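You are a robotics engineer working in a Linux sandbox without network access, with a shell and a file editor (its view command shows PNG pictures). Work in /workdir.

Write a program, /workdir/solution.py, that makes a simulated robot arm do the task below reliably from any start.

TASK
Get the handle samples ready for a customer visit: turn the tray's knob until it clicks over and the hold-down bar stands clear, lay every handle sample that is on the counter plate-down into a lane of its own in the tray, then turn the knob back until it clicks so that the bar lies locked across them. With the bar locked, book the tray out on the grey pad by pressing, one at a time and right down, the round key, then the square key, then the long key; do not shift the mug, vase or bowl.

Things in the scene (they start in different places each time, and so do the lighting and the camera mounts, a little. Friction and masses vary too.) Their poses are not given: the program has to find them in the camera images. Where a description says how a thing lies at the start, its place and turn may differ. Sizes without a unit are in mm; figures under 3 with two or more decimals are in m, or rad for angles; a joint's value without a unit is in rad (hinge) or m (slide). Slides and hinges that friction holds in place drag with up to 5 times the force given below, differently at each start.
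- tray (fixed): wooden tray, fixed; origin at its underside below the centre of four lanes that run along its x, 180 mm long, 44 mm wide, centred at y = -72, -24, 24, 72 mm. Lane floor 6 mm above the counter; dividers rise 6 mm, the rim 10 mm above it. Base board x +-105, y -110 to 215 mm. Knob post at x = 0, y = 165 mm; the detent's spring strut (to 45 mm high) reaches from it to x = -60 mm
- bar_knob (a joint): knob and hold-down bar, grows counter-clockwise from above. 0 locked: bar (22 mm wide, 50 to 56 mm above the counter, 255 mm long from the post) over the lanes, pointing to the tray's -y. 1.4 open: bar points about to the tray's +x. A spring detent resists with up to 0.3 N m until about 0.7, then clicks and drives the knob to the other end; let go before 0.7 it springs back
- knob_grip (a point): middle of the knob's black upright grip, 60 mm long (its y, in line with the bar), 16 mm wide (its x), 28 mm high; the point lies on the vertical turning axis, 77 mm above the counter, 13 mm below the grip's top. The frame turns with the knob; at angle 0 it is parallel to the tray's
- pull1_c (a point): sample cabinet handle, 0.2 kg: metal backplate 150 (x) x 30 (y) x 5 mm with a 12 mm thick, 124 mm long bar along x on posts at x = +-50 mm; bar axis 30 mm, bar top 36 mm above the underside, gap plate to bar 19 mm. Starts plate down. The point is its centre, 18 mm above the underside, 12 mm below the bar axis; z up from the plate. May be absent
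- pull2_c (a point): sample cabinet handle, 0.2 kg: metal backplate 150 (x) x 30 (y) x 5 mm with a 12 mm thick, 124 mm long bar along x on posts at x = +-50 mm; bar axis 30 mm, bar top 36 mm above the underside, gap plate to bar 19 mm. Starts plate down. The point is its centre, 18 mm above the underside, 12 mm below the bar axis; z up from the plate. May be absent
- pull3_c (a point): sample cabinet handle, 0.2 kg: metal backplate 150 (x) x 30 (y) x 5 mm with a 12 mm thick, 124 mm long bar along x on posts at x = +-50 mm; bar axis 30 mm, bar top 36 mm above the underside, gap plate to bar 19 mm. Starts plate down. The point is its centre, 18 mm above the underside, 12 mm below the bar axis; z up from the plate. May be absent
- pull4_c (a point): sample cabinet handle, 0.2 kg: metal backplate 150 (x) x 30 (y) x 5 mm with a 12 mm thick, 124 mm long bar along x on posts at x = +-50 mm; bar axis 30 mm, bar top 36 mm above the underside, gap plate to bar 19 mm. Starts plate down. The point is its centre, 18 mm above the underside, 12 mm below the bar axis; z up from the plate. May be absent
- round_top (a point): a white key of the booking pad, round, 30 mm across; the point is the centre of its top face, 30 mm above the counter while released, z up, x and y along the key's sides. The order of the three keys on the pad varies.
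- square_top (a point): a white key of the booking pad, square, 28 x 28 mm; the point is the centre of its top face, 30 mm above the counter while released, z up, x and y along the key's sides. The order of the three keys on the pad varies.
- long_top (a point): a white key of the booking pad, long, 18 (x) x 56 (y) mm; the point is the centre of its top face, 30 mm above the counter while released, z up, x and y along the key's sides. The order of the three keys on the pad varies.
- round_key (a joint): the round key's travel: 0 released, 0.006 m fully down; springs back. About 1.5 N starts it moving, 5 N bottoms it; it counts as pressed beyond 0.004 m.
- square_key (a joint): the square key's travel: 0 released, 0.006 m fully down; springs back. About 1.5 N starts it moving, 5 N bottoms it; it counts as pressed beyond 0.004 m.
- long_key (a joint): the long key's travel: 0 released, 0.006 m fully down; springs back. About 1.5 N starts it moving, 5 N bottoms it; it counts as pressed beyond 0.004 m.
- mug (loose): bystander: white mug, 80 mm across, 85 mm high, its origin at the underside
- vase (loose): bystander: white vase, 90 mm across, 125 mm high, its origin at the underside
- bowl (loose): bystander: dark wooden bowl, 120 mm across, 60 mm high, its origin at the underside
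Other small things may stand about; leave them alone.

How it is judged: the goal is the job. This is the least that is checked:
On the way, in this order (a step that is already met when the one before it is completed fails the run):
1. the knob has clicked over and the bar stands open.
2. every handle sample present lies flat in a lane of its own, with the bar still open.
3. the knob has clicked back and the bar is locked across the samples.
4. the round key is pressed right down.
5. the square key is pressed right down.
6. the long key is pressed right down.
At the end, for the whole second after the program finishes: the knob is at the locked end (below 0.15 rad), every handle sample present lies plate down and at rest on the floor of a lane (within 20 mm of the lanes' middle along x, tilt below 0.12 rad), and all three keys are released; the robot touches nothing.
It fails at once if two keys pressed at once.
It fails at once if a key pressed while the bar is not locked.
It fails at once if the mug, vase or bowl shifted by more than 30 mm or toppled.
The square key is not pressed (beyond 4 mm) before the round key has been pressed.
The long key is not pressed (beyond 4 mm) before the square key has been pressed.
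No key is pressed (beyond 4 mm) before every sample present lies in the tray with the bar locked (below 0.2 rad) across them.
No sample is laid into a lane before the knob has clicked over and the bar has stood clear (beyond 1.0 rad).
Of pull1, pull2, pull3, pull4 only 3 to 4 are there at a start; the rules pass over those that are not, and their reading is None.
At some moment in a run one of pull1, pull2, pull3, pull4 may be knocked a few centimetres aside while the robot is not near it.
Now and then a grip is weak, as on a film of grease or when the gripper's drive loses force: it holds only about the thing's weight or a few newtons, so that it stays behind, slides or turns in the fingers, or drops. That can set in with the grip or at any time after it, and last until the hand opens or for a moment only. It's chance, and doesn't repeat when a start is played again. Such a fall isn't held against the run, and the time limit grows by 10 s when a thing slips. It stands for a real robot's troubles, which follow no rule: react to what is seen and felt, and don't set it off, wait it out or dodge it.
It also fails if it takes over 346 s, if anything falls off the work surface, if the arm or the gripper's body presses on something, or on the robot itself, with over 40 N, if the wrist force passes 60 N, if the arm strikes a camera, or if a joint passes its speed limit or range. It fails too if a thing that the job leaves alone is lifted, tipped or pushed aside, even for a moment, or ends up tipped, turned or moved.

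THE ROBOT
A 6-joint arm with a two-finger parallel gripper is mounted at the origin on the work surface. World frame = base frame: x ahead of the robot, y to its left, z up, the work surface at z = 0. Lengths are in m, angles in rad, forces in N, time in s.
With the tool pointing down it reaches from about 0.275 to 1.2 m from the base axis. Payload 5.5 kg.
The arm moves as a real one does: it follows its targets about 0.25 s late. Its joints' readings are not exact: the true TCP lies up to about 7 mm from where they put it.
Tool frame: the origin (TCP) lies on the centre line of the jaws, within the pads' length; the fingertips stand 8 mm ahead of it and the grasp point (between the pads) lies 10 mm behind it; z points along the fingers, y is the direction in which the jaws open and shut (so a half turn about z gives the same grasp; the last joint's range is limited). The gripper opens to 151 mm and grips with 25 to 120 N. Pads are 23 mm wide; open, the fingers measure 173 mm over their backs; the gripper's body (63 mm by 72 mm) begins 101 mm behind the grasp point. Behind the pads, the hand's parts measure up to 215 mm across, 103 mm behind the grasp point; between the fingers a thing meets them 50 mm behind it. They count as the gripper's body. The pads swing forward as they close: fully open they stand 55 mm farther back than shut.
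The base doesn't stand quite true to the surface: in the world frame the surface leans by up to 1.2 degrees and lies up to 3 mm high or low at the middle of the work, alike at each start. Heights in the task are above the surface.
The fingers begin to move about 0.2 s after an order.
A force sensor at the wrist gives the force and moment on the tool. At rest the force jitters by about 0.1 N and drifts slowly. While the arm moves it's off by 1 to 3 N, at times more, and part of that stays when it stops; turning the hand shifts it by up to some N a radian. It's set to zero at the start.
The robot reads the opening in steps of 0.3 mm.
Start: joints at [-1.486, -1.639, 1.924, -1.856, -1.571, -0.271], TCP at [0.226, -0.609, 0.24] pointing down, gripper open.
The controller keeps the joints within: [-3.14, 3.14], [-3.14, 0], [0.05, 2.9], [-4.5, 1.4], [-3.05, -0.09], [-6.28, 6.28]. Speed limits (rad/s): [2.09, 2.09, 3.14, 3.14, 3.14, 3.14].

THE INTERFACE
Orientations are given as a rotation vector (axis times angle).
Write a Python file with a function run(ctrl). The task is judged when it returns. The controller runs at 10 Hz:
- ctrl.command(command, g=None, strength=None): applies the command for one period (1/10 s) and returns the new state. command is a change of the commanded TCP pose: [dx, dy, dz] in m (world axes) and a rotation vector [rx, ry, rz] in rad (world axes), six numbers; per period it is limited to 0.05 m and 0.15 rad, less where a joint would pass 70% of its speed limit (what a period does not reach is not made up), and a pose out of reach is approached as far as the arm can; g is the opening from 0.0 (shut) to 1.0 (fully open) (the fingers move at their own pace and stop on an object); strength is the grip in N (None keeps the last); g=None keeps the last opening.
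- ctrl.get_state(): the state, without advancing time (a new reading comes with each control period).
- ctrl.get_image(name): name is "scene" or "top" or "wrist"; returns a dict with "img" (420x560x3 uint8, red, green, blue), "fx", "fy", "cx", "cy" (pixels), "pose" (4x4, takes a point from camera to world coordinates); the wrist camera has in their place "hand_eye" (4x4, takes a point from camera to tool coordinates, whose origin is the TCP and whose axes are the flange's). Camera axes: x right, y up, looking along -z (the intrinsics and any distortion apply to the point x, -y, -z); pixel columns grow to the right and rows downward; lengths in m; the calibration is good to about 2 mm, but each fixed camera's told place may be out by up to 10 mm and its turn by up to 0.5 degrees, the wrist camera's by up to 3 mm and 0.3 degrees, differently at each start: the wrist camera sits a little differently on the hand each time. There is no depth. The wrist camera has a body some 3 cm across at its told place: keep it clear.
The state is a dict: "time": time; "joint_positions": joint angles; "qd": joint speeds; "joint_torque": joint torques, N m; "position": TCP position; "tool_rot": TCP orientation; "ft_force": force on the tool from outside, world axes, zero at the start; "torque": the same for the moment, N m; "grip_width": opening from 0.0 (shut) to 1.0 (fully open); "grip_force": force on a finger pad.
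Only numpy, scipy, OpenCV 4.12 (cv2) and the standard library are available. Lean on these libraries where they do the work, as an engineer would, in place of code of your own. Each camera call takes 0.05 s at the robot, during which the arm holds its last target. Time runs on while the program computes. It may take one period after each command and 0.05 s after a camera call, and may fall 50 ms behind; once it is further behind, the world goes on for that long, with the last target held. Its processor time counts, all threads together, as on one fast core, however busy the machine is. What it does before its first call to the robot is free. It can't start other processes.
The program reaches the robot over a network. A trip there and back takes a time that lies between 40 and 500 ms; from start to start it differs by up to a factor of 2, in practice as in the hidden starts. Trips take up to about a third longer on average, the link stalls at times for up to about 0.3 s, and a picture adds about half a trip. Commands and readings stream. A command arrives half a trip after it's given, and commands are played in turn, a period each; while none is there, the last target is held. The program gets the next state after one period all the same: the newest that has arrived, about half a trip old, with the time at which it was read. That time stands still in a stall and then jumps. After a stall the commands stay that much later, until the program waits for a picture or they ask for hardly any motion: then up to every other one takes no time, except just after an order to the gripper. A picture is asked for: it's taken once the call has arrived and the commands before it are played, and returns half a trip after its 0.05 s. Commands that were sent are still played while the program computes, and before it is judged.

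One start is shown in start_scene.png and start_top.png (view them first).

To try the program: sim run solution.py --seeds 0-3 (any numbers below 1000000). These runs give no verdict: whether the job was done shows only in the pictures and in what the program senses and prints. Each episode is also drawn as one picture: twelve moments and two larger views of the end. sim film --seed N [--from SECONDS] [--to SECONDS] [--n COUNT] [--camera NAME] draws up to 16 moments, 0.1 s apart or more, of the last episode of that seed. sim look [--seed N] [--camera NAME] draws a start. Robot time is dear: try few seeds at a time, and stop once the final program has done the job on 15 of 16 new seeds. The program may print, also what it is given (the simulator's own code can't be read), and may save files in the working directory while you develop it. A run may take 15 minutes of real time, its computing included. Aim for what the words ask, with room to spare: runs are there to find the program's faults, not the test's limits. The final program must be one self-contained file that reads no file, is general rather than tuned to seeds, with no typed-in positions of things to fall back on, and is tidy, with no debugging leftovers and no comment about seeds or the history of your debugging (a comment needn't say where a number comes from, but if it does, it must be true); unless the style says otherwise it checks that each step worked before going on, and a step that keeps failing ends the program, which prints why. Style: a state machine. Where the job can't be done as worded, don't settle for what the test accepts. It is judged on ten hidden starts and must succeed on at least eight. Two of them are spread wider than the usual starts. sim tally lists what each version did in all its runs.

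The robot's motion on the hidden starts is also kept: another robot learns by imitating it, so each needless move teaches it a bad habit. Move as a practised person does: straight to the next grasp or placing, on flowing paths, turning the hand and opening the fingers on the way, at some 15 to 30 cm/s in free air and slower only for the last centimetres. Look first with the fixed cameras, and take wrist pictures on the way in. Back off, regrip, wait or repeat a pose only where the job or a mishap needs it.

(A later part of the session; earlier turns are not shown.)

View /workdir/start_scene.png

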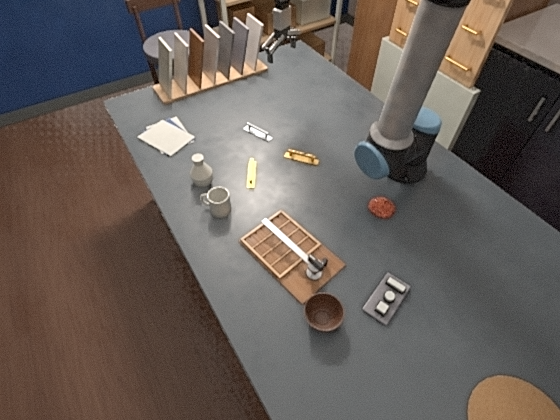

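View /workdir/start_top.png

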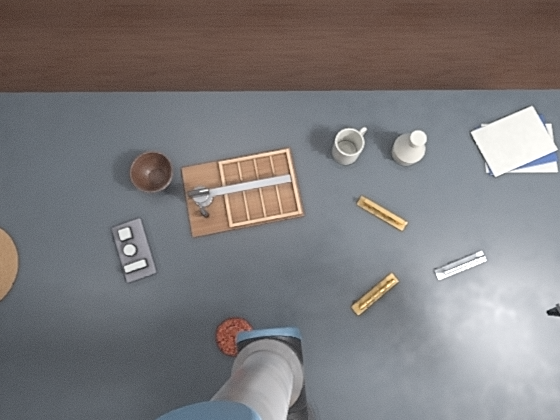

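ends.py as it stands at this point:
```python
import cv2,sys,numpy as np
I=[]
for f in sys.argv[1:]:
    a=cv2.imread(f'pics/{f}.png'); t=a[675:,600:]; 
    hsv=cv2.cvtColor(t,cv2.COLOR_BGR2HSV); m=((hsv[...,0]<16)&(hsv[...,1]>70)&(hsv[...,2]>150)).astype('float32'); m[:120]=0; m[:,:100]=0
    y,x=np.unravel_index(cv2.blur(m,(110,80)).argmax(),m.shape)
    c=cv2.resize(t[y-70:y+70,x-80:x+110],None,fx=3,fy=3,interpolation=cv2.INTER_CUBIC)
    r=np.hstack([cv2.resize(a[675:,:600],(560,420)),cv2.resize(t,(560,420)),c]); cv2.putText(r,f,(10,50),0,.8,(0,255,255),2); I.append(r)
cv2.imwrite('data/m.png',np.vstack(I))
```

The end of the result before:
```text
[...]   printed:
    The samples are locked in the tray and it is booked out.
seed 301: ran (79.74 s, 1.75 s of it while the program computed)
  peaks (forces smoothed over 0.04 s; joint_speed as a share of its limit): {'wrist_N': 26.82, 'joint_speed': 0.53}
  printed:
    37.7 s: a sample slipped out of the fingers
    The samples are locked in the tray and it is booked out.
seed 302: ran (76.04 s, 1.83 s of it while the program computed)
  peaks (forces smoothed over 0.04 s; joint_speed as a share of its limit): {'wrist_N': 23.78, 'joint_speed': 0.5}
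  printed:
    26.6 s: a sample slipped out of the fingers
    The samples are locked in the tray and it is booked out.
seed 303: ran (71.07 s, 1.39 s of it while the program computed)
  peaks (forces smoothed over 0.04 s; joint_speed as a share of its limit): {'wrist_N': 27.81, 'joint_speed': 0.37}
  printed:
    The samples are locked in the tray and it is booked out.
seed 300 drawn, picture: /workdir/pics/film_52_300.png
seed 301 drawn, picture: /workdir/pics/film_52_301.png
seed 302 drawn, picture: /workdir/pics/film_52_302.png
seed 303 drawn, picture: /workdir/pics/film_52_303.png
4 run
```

```bash
cd /workdir && python ends.py film_52_300 film_52_301 film_52_302 film_52_303; sim tally | tail -2; md5sum solution.py
```

View /workdir/data/m.png

```text
version 13, trial.py: 1 runs, on seeds 12; peak wrist force 31 N, highest fall 0 mm, largest shift of a thing to be left alone 1 mm
version 14, solution.py as it stands: 4 runs, on seeds 300-303; peak wrist force 28 N, highest fall 2 mm, largest shift of a thing to be left alone 0 mm
ce28356604a56d7e2e5ceaa3d4914956  solution.py
```

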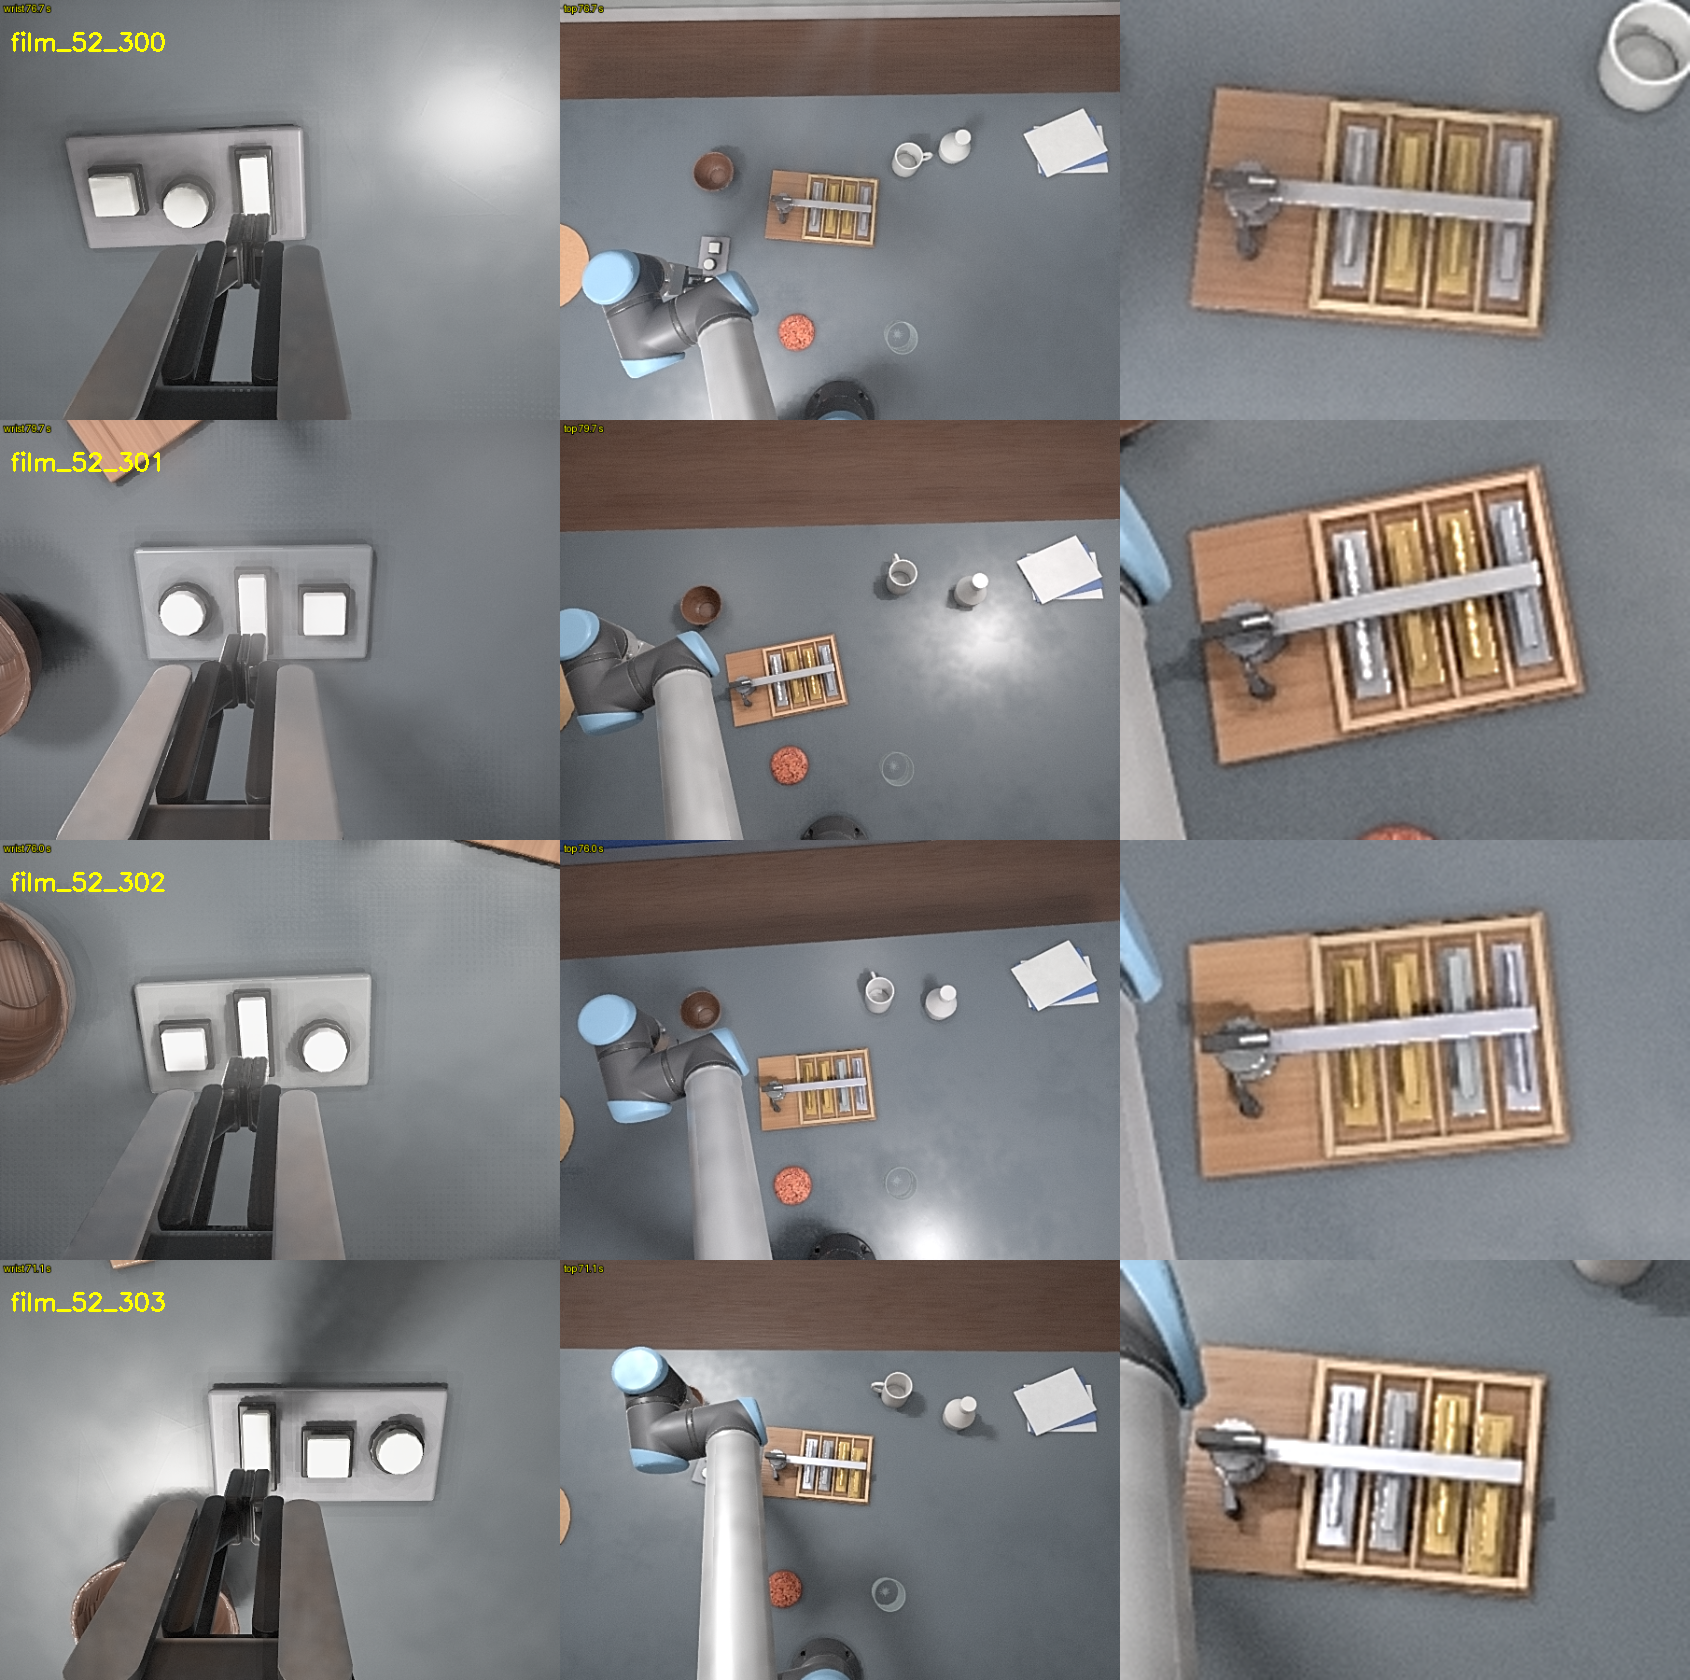

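```bash
cd /workdir && sim film --seed 303 --camera scene --from 48 --to 71 --n 16;  python - <<'E'
import cv2,numpy as np,glob,os
f=max(glob.glob('pics/part_*_303.png'),key=os.path.getmtime); a=cv2.imread(f)
I=[cv2.resize(a[r*225+85:r*225+150,c*300+120:c*300+200],None,fx=4,fy=4,interpolation=cv2.INTER_CUBIC) for r in range(4) for c in range(4)]
cv2.imwrite('data/m2.png',np.vstack([np.hstack(I[i:i+4]) for i in range(0,16,4)]))
E
sim film --seed 303 --camera wrist --from 48 --to 57 --n 12; sim run solution.py --seeds 304-307
```

```text
picture: /workdir/pics/part_4_303.png
picture: /workdir/pics/part_5_303.png
seed 304: ran (59.92 s, 1.35 s of it while the program computed)
  peaks (forces smoothed over 0.04 s; joint_speed as a share of its limit): {'wrist_N': 29.97, 'joint_speed': 0.38}
  printed:
    The samples are locked in the tray and it is booked out.
seed 305: ran (80.83 s, 1.9 s of it while the program computed)
  peaks (forces smoothed over 0.04 s; joint_speed as a share of its limit): {'wrist_N': 24.15, 'joint_speed': 0.5}
  printed:
    15.9 s: a sample slipped out of the fingers
    28.3 s: a sample has moved out of plain view
    The samples are locked in the tray and it is booked out.
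seed 306: ran (66.92 s, 1.44 s of it while the program computed)
  peaks (forces smoothed over 0.04 s; joint_speed as a share of its limit): {'wrist_N': 26.02, 'joint_speed': 0.36}
  printed:
    The samples are locked in the tray and it is booked out.
seed 307: ran (69.41 s, 1.48 s of it while the program computed)
  peaks (forces smoothed over 0.04 s; joint_speed as a share of its limit): {'wrist_N': 31.09, 'joint_speed': 0.43}
  printed:
    The samples are locked in the tray and it is booked out.
seed 304 drawn, picture: /workdir/pics/film_56_304.png
seed 305 drawn, picture: /workdir/pics/film_56_305.png
seed 306 drawn, picture: /workdir/pics/film_56_306.png
seed 307 drawn, picture: /workdir/pics/film_56_307.png
4 run
```

```bash
cd /workdir && python ends.py film_56_304 film_56_305 film_56_306 film_56_307; sim tally | tail -1
```

View /workdir/pics/part_5_303.png

View /workdir/data/m.png

```text
version 14, solution.py as it stands: 8 runs, on seeds 300-307; peak wrist force 31 N, highest fall 2 mm, largest shift of a thing to be left alone 0 mm
```

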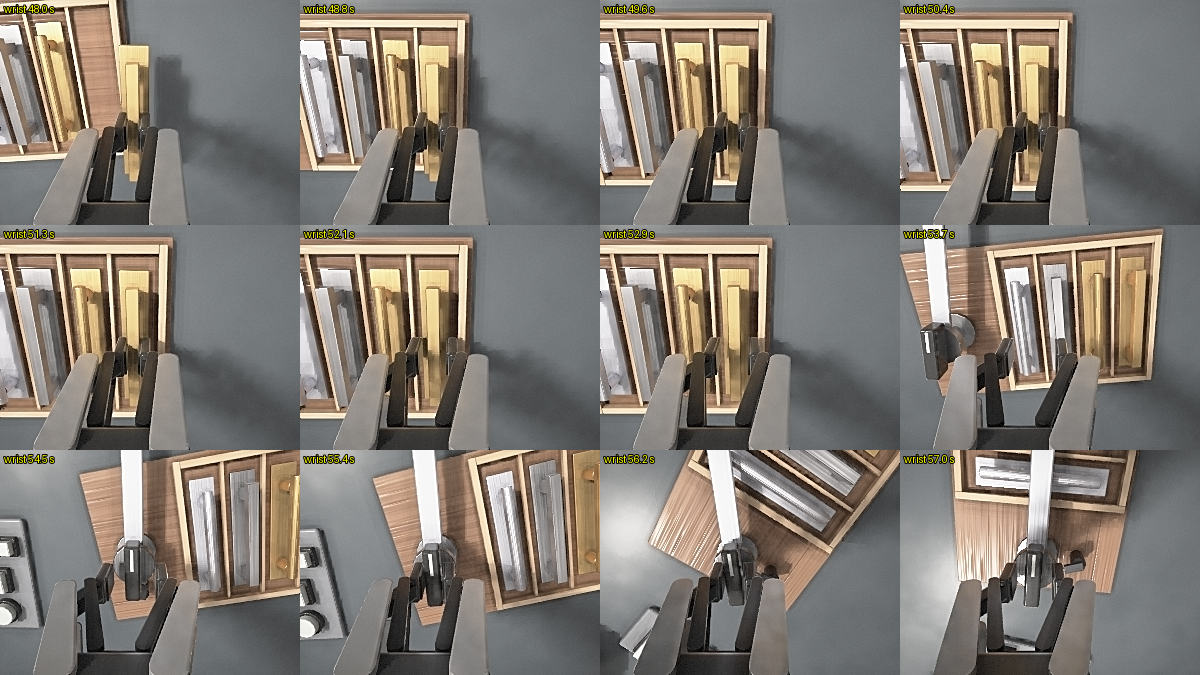

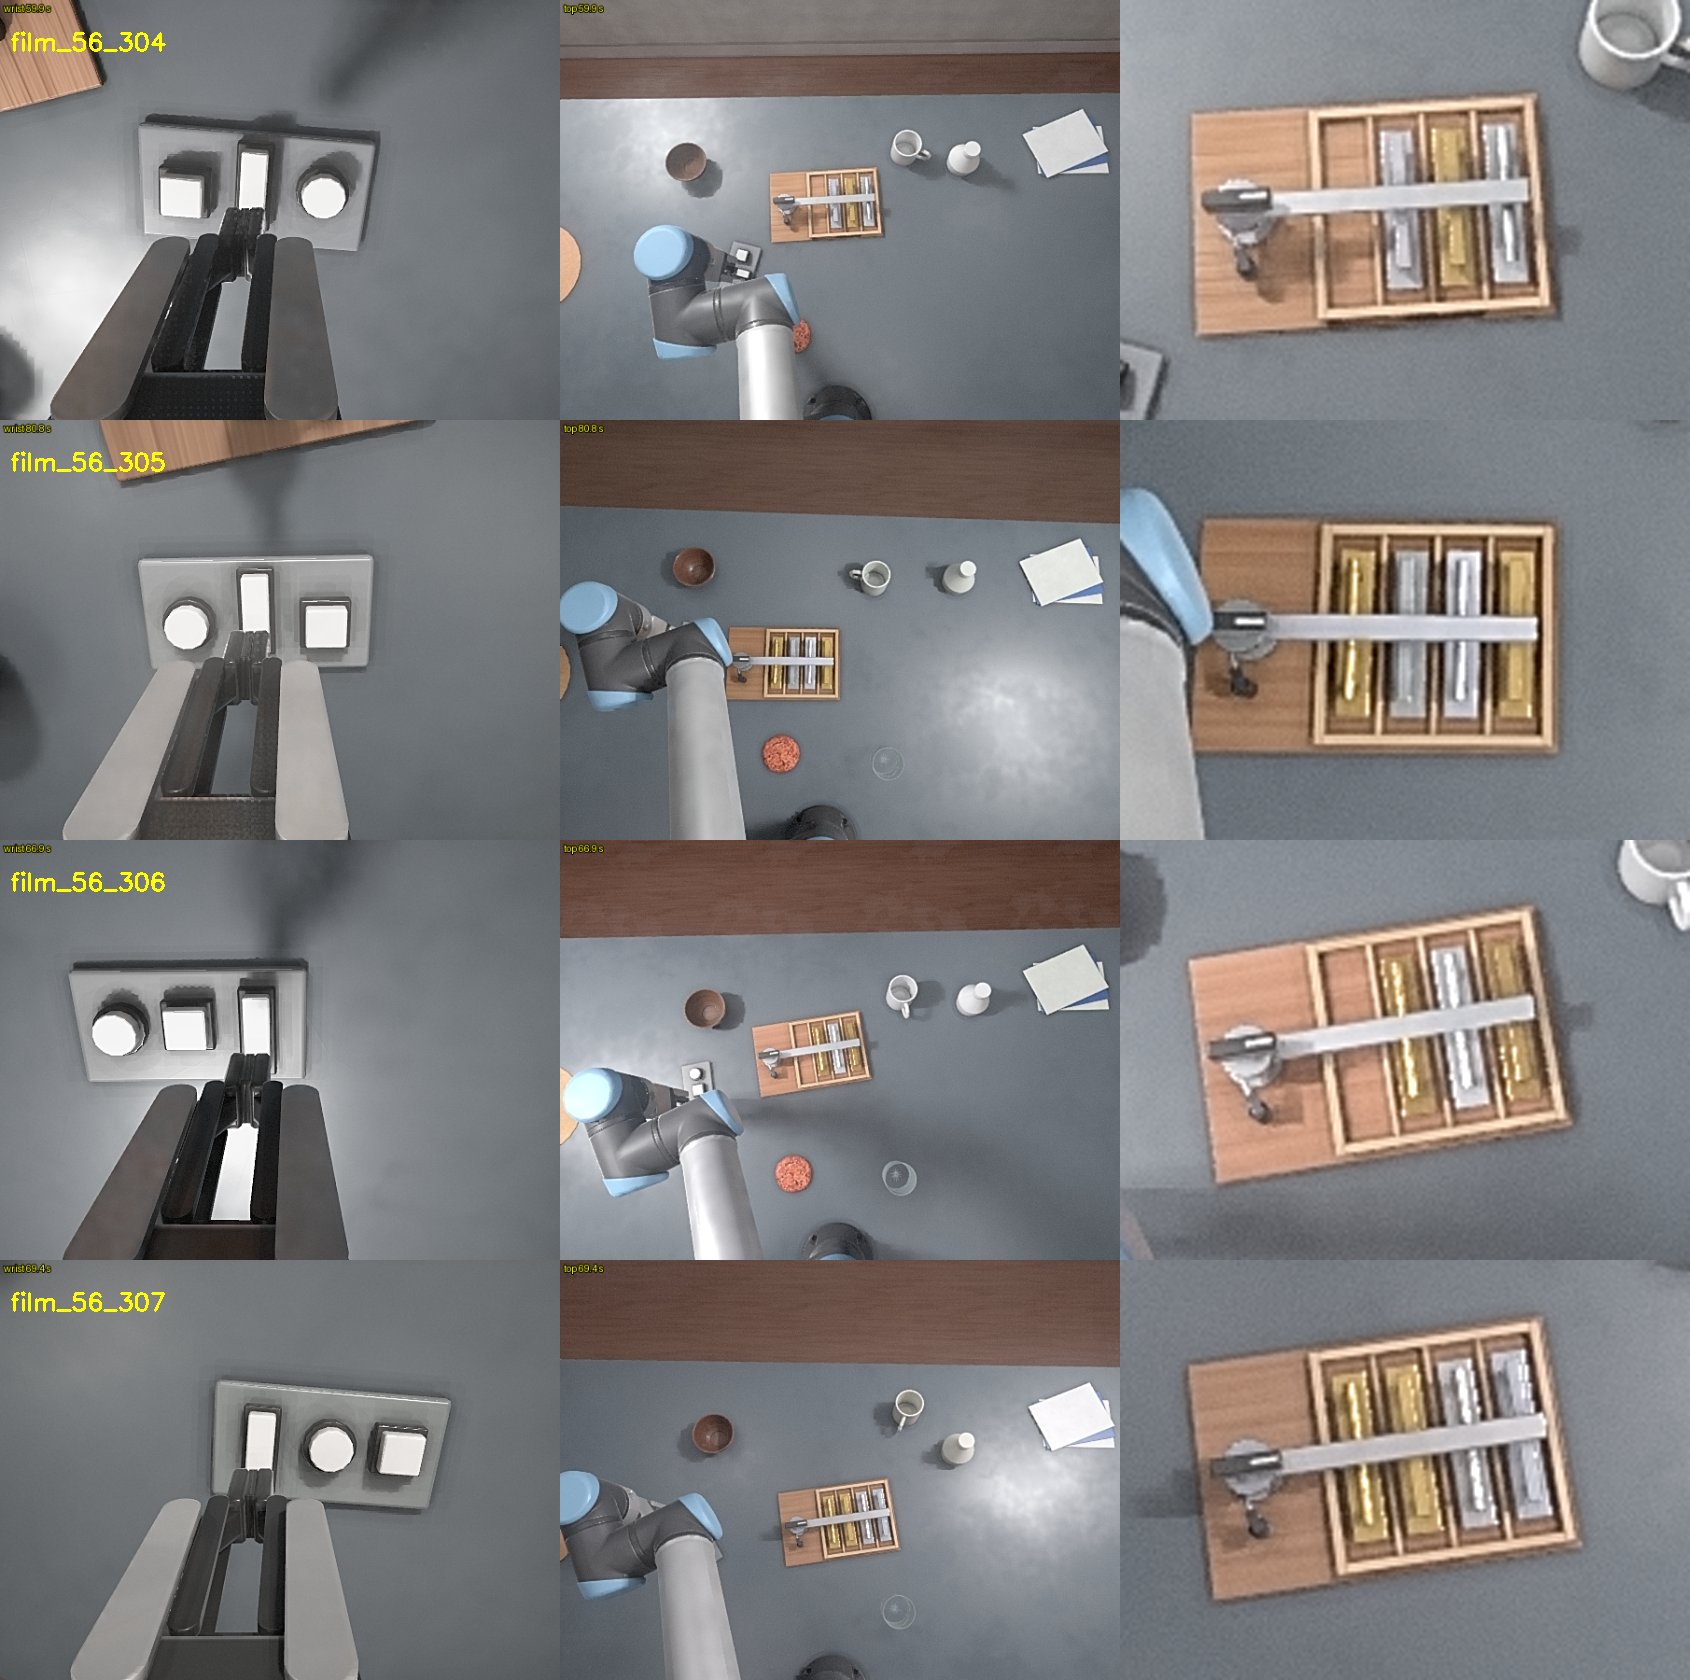

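```bash
cd /workdir && sim film --seed 305 --camera wrist --from 13.6 --to 16.6 --n 16; sim run solution.py --seeds 308-311
```

```text
picture: /workdir/pics/part_6_305.png
seed 308: ran (62.12 s, 1.45 s of it while the program computed)
  peaks (forces smoothed over 0.04 s; joint_speed as a share of its limit): {'wrist_N': 27.01, 'joint_speed': 0.35}
  printed:
    The samples are locked in the tray and it is booked out.
seed 309: ran (75.33 s, 1.62 s of it while the program computed)
  peaks (forces smoothed over 0.04 s; joint_speed as a share of its limit): {'wrist_N': 25.01, 'joint_speed': 0.35}
  printed:
    45.6 s: a sample has moved out of plain view
    The samples are locked in the tray and it is booked out.
seed 310: ran (61.83 s, 1.45 s of it while the program computed)
  peaks (forces smoothed over 0.04 s; joint_speed as a share of its limit): {'wrist_N': 29.66, 'joint_speed': 0.47}
  printed:
    The samples are locked in the tray and it is booked out.
seed 311: ran (66.63 s, 1.58 s of it while the program computed)
  peaks (forces smoothed over 0.04 s; joint_speed as a share of its limit): {'wrist_N': 27.71, 'joint_speed': 0.4}
  printed:
    41.5 s: a sample seems to have moved in its lane
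    The samples are locked in the tray and it is booked out.
seed 308 drawn, picture: /workdir/pics/film_60_308.png
seed 309 drawn, picture: /workdir/pics/film_60_309.png
seed 310 drawn, picture: /workdir/pics/film_60_310.png
seed 311 drawn, picture: /workdir/pics/film_60_311.png
4 run
```

```bash
cd /workdir && python ends.py film_60_308 film_60_309 film_60_310 film_60_311; sim tally | tail -1
```

View /workdir/pics/part_6_305.png

View /workdir/data/m.png

```text
version 14, solution.py as it stands: 12 runs, on seeds 300-311; peak wrist force 31 N, highest fall 2 mm, largest shift of a thing to be left alone 0 mm
```

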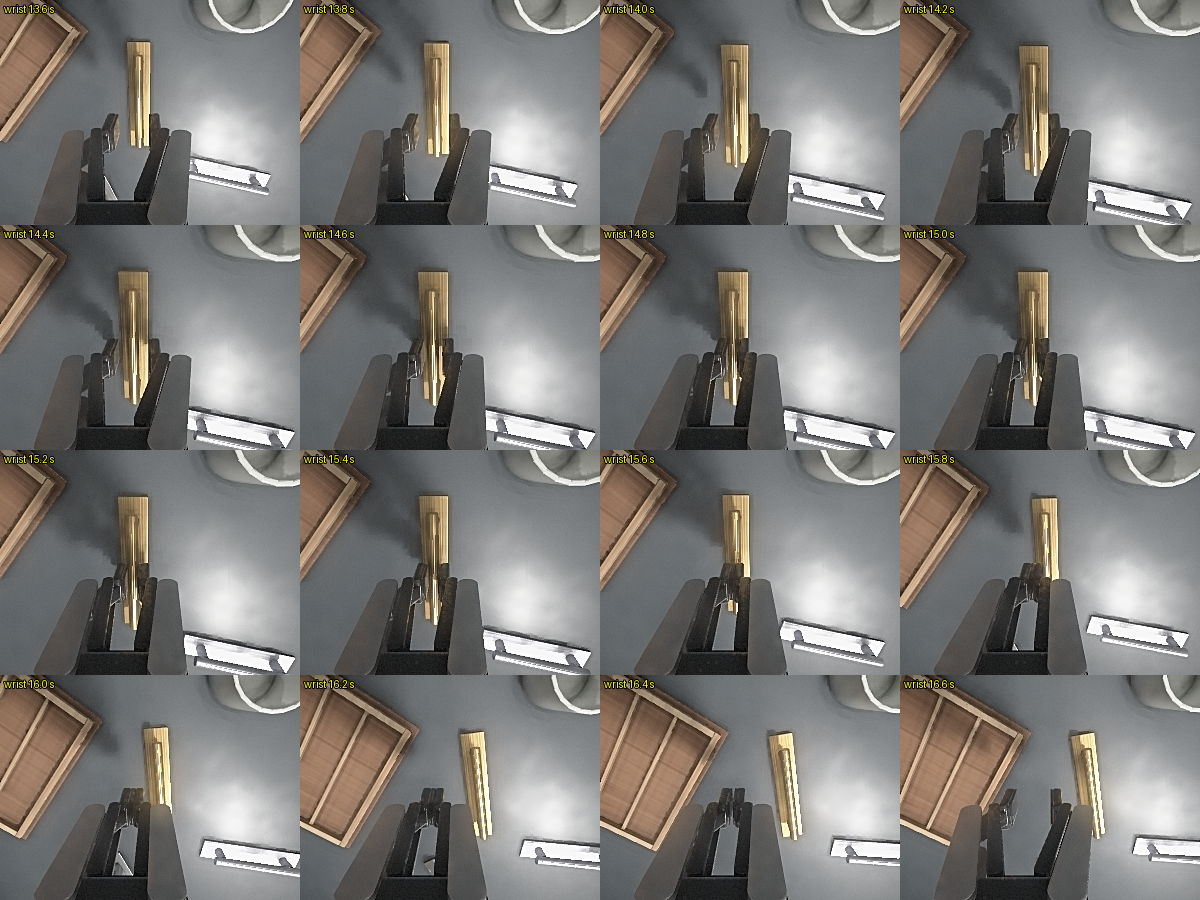

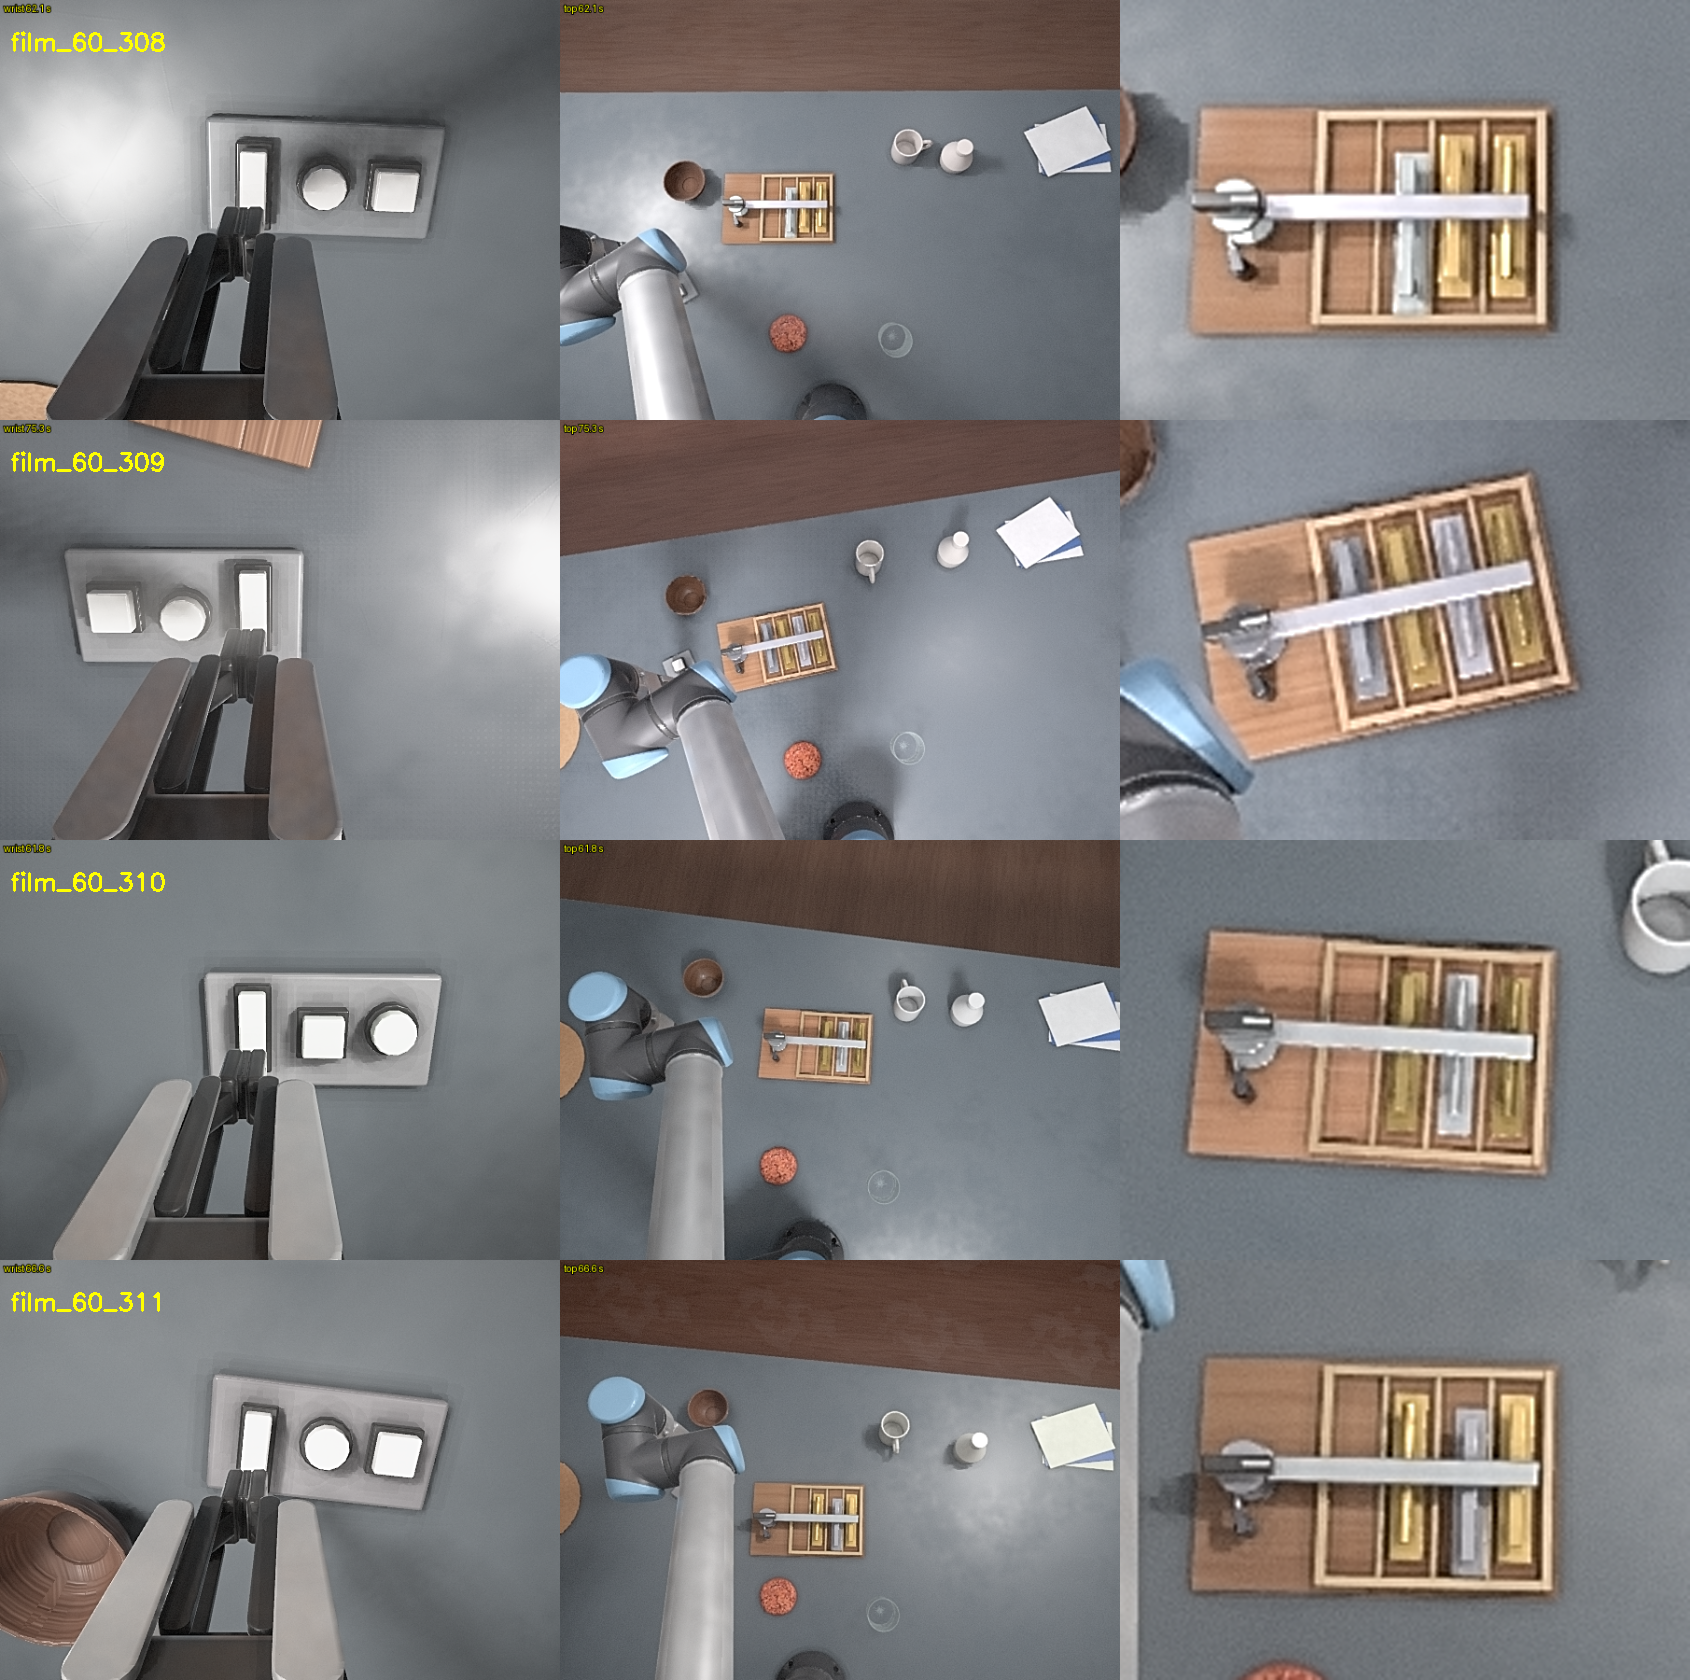

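```bash
cd /workdir && sim run solution.py --seeds 312-315 | tee data/last.txt; python ends.py $(grep -o 'film_[0-9]*_31[2-5]' data/last.txt); sim tally | tail -1; md5sum solution.py
```

View /workdir/data/m.png

```text
seed 312: ran (77.38 s, 2.23 s of it while the program computed)
  peaks (forces smoothed over 0.04 s; joint_speed as a share of its limit): {'wrist_N': 31.88, 'joint_speed': 0.35}
  printed:
    33.0 s: a sample seems to have moved in its lane
    41.9 s: a sample slipped out of the fingers
    The samples are locked in the tray and it is booked out.
seed 313: ran (64.63 s, 1.55 s of it while the program computed)
  peaks (forces smoothed over 0.04 s; joint_speed as a share of its limit): {'wrist_N': 29.26, 'joint_speed': 0.39}
  printed:
    The samples are locked in the tray and it is booked out.
seed 314: ran (67.69 s, 1.9 s of it while the program computed)
  peaks (forces smoothed over 0.04 s; joint_speed as a share of its limit): {'wrist_N': 30.93, 'joint_speed': 0.53}
  printed:
    37.2 s: a sample slipped out of the fingers
    43.6 s: a sample seems to have moved in its lane
    The samples are locked in the tray and it is booked out.
seed 315: ran (76.93 s, 1.61 s of it while the program computed)
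  peaks (forces smoothed over 0.04 s; joint_speed as a share of its limit): {'wrist_N': 22.81, 'joint_speed': 0.37}
  printed:
    The samples are locked in the tray and it is booked out.
seed 312 drawn, picture: /workdir/pics/film_64_312.png
seed 313 drawn, picture: /workdir/pics/film_64_313.png
seed 314 drawn, picture: /workdir/pics/film_64_314.png
seed 315 drawn, picture: /workdir/pics/film_64_315.png
4 run
version 14, solution.py as it stands: 16 runs, on seeds 300-315; peak wrist force 32 N, highest fall 2 mm, largest shift of a thing to be left alone 0 mm
ce28356604a56d7e2e5ceaa3d4914956  solution.py
```

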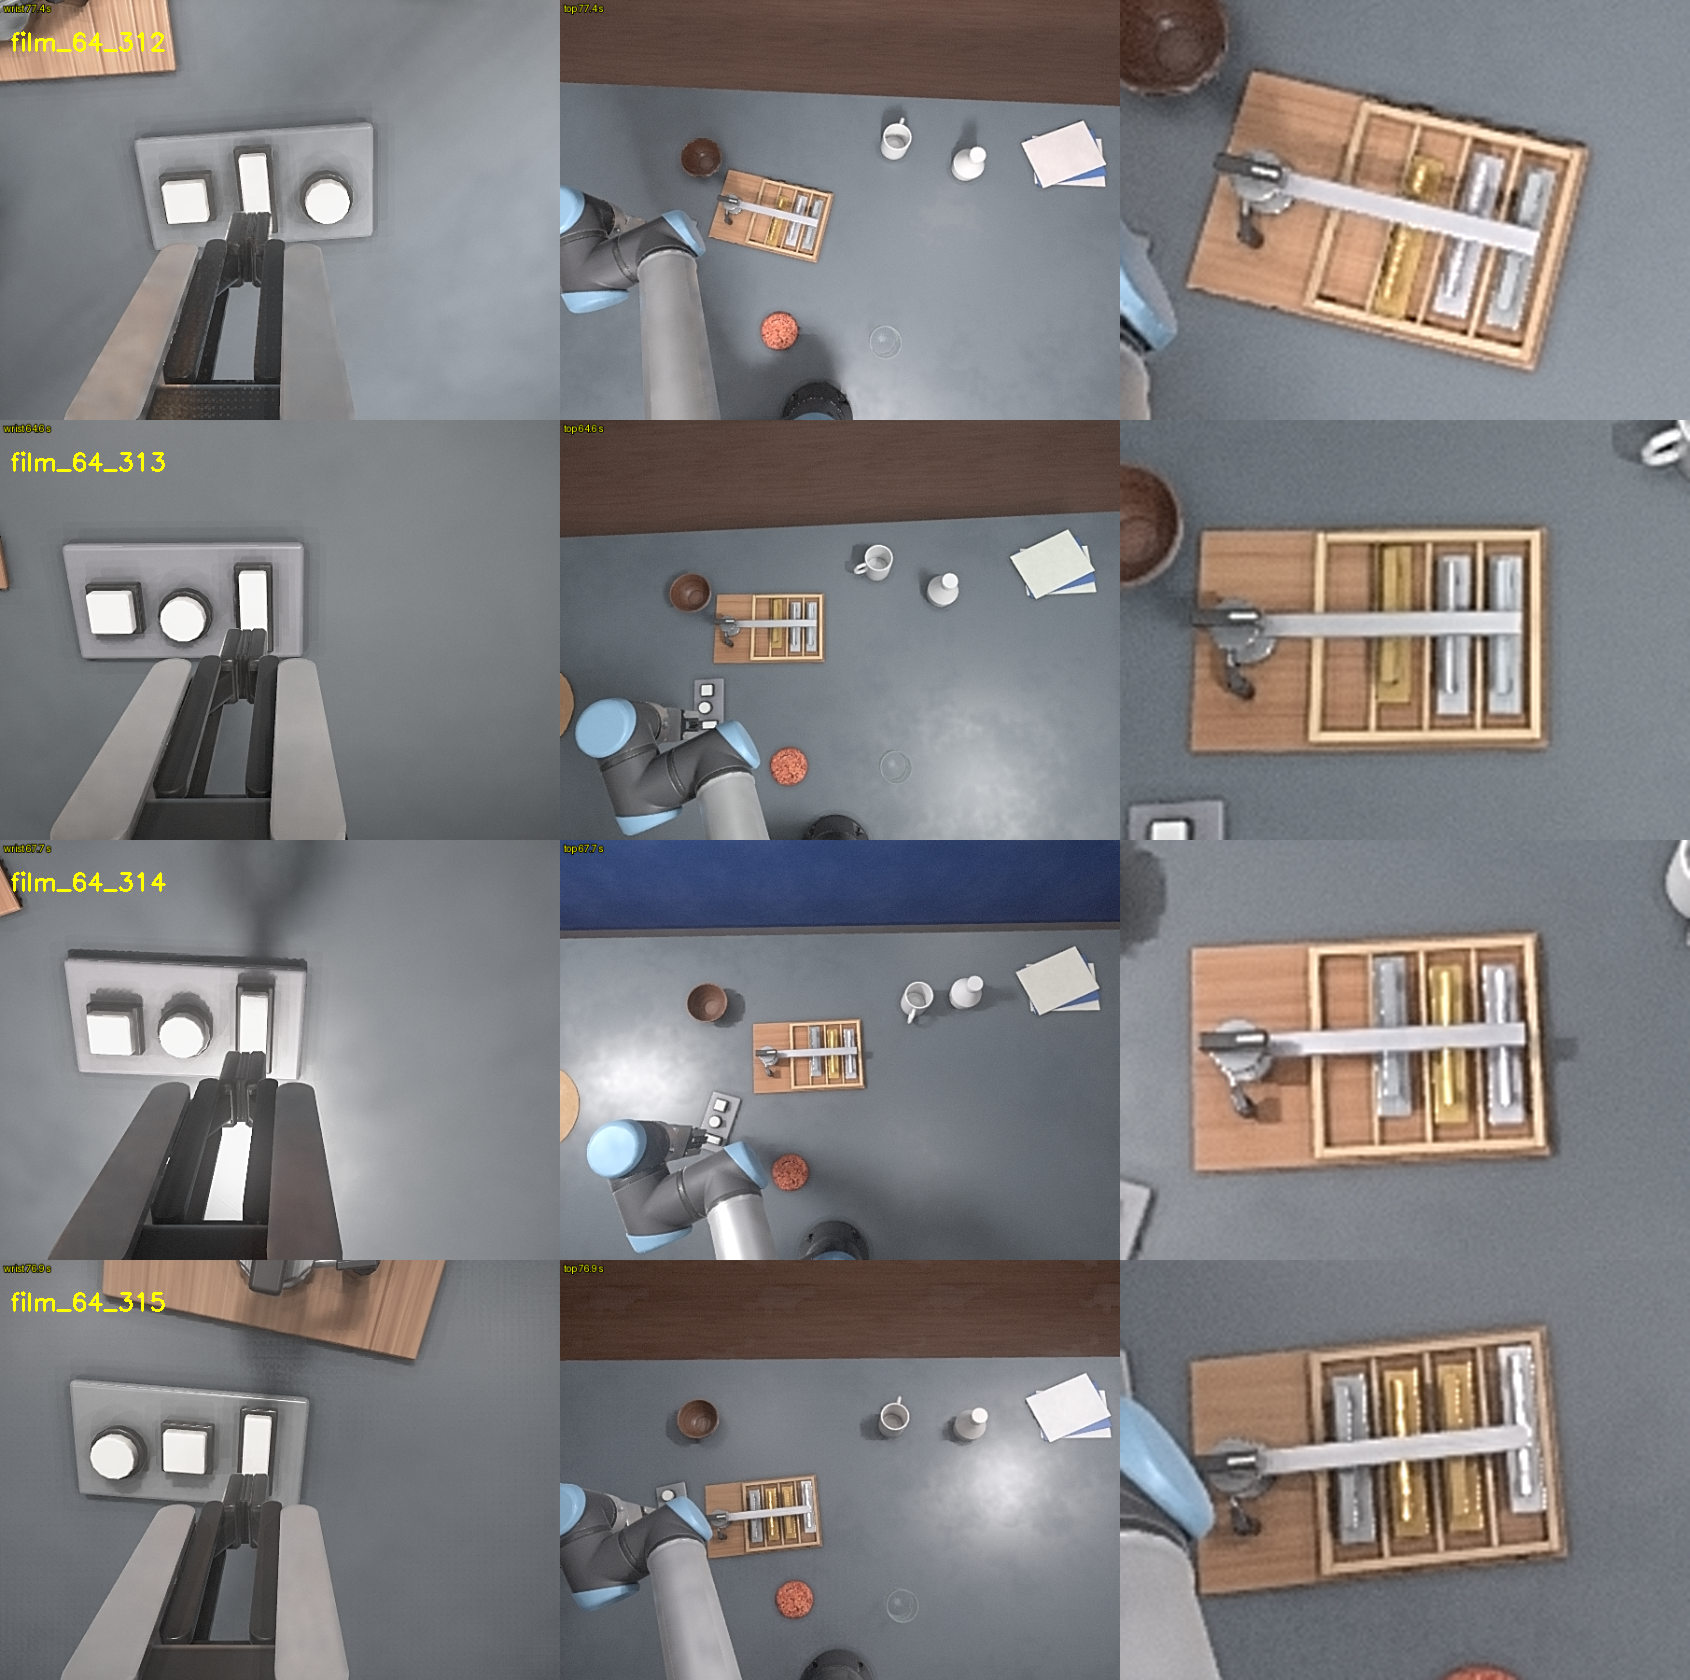

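```bash
cd /workdir && sim film --seed 315 --camera wrist --from 57 --to 76.5 --n 16; python - <<'E'
import cv2,numpy as np,glob,os
a=cv2.imread('pics/film_64_315.png')[675:,600:]
z=cv2.resize(a[220:315,190:295],None,fx=7,fy=7,interpolation=cv2.INTER_LANCZOS4)
f=cv2.imread(max(glob.glob('pics/part_*_315.png'),key=os.path.getmtime))
z=cv2.copyMakeBorder(z,0,f.shape[0]-z.shape[0],0,0,cv2.BORDER_CONSTANT)
cv2.imwrite('data/m.png',np.hstack([f,z]))
E
grep -n -i -E "seed|debug|todo|open\(|pickle|\.last" solution.py; grep -n "^import\|^from" solution.py; sim tally
```

View /workdir/data/m.png

```text
picture: /workdir/pics/part_7_315.png
9:from collections import Counter, deque
10:from itertools import product
12:import cv2
13:import numpy as np
14:from scipy.optimize import least_squares, linprog
15:from scipy.spatial.distance import cdist
16:from scipy.spatial.transform import Rotation
versions 1-2: 24 runs
version 3, probe1.py: 1 runs, on seeds 14; peak wrist force 61 N, highest fall 0 mm, largest shift of a thing to be left alone 0 mm
version 4, probe1.py: 1 runs, on seeds 14; peak wrist force 48 N, highest fall 0 mm, largest shift of a thing to be left alone 0 mm
version 5, trial.py: 1 runs, on seeds 14; peak wrist force 1 N, highest fall 0 mm, largest shift of a thing to be left alone 0 mm
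version 6, trial.py: 1 runs, on seeds 14; peak wrist force 60 N, highest fall 0 mm, largest shift of a thing to be left alone 0 mm
version 7, trial.py: 1 runs, on seeds 14; peak wrist force 23 N, highest fall 2 mm, largest shift of a thing to be left alone 0 mm
version 8, trial.py: 4 runs, on seeds 0-3; peak wrist force 21 N, highest fall 6 mm, largest shift of a thing to be left alone 0 mm
version 9, trial.py: 4 runs, on seeds 0-3; peak wrist force 32 N, highest fall 0 mm, largest shift of a thing to be left alone 0 mm
version 10, trial.py: 4 runs, on seeds 4-7; peak wrist force 73 N, highest fall 78 mm, largest shift of a thing to be left alone 0 mm
version 11, trial.py: 4 runs, on seeds 7-10; peak wrist force 26 N, highest fall 33 mm, largest shift of a thing to be left alone 0 mm
version 12, trial.py: 2 runs, on seeds 11-12; peak wrist force 28 N, highest fall 0 mm, largest shift of a thing to be left alone 16 mm
version 13, trial.py: 1 runs, on seeds 12; peak wrist force 31 N, highest fall 0 mm, largest shift of a thing to be left alone 1 mm
version 14, solution.py as it stands: 16 runs, on seeds 300-315; peak wrist force 32 N, highest fall 2 mm, largest shift of a thing to be left alone 0 mm
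```

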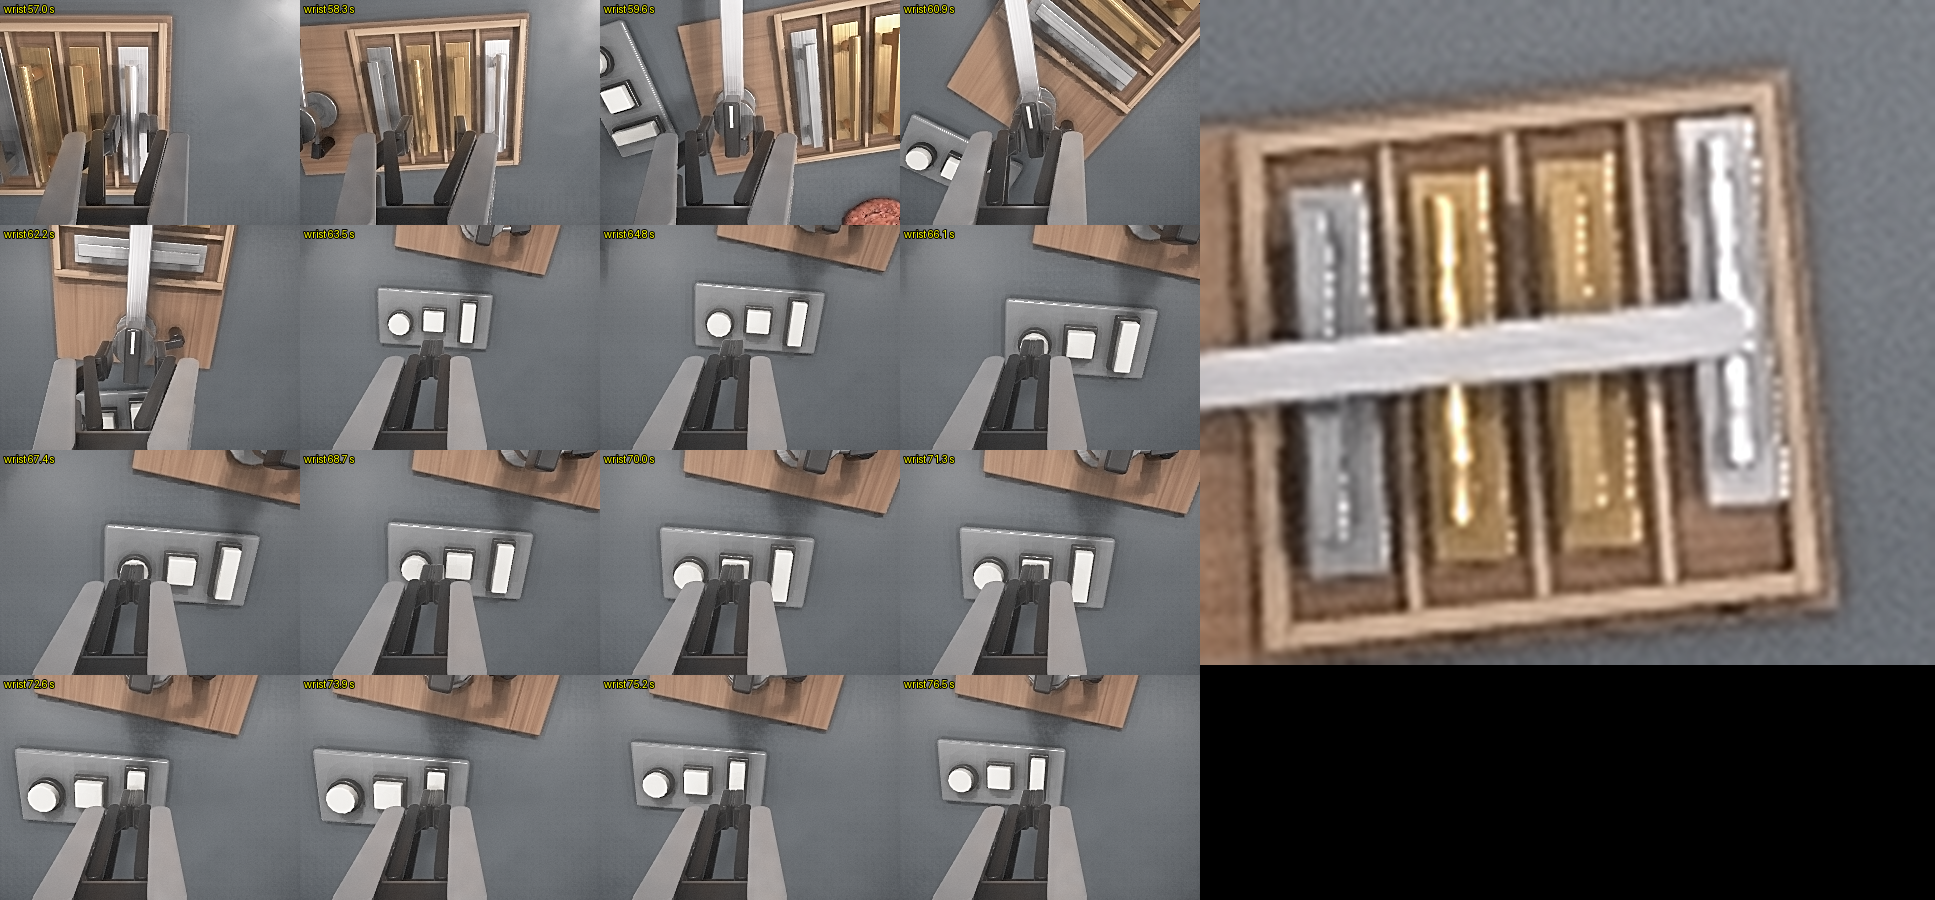

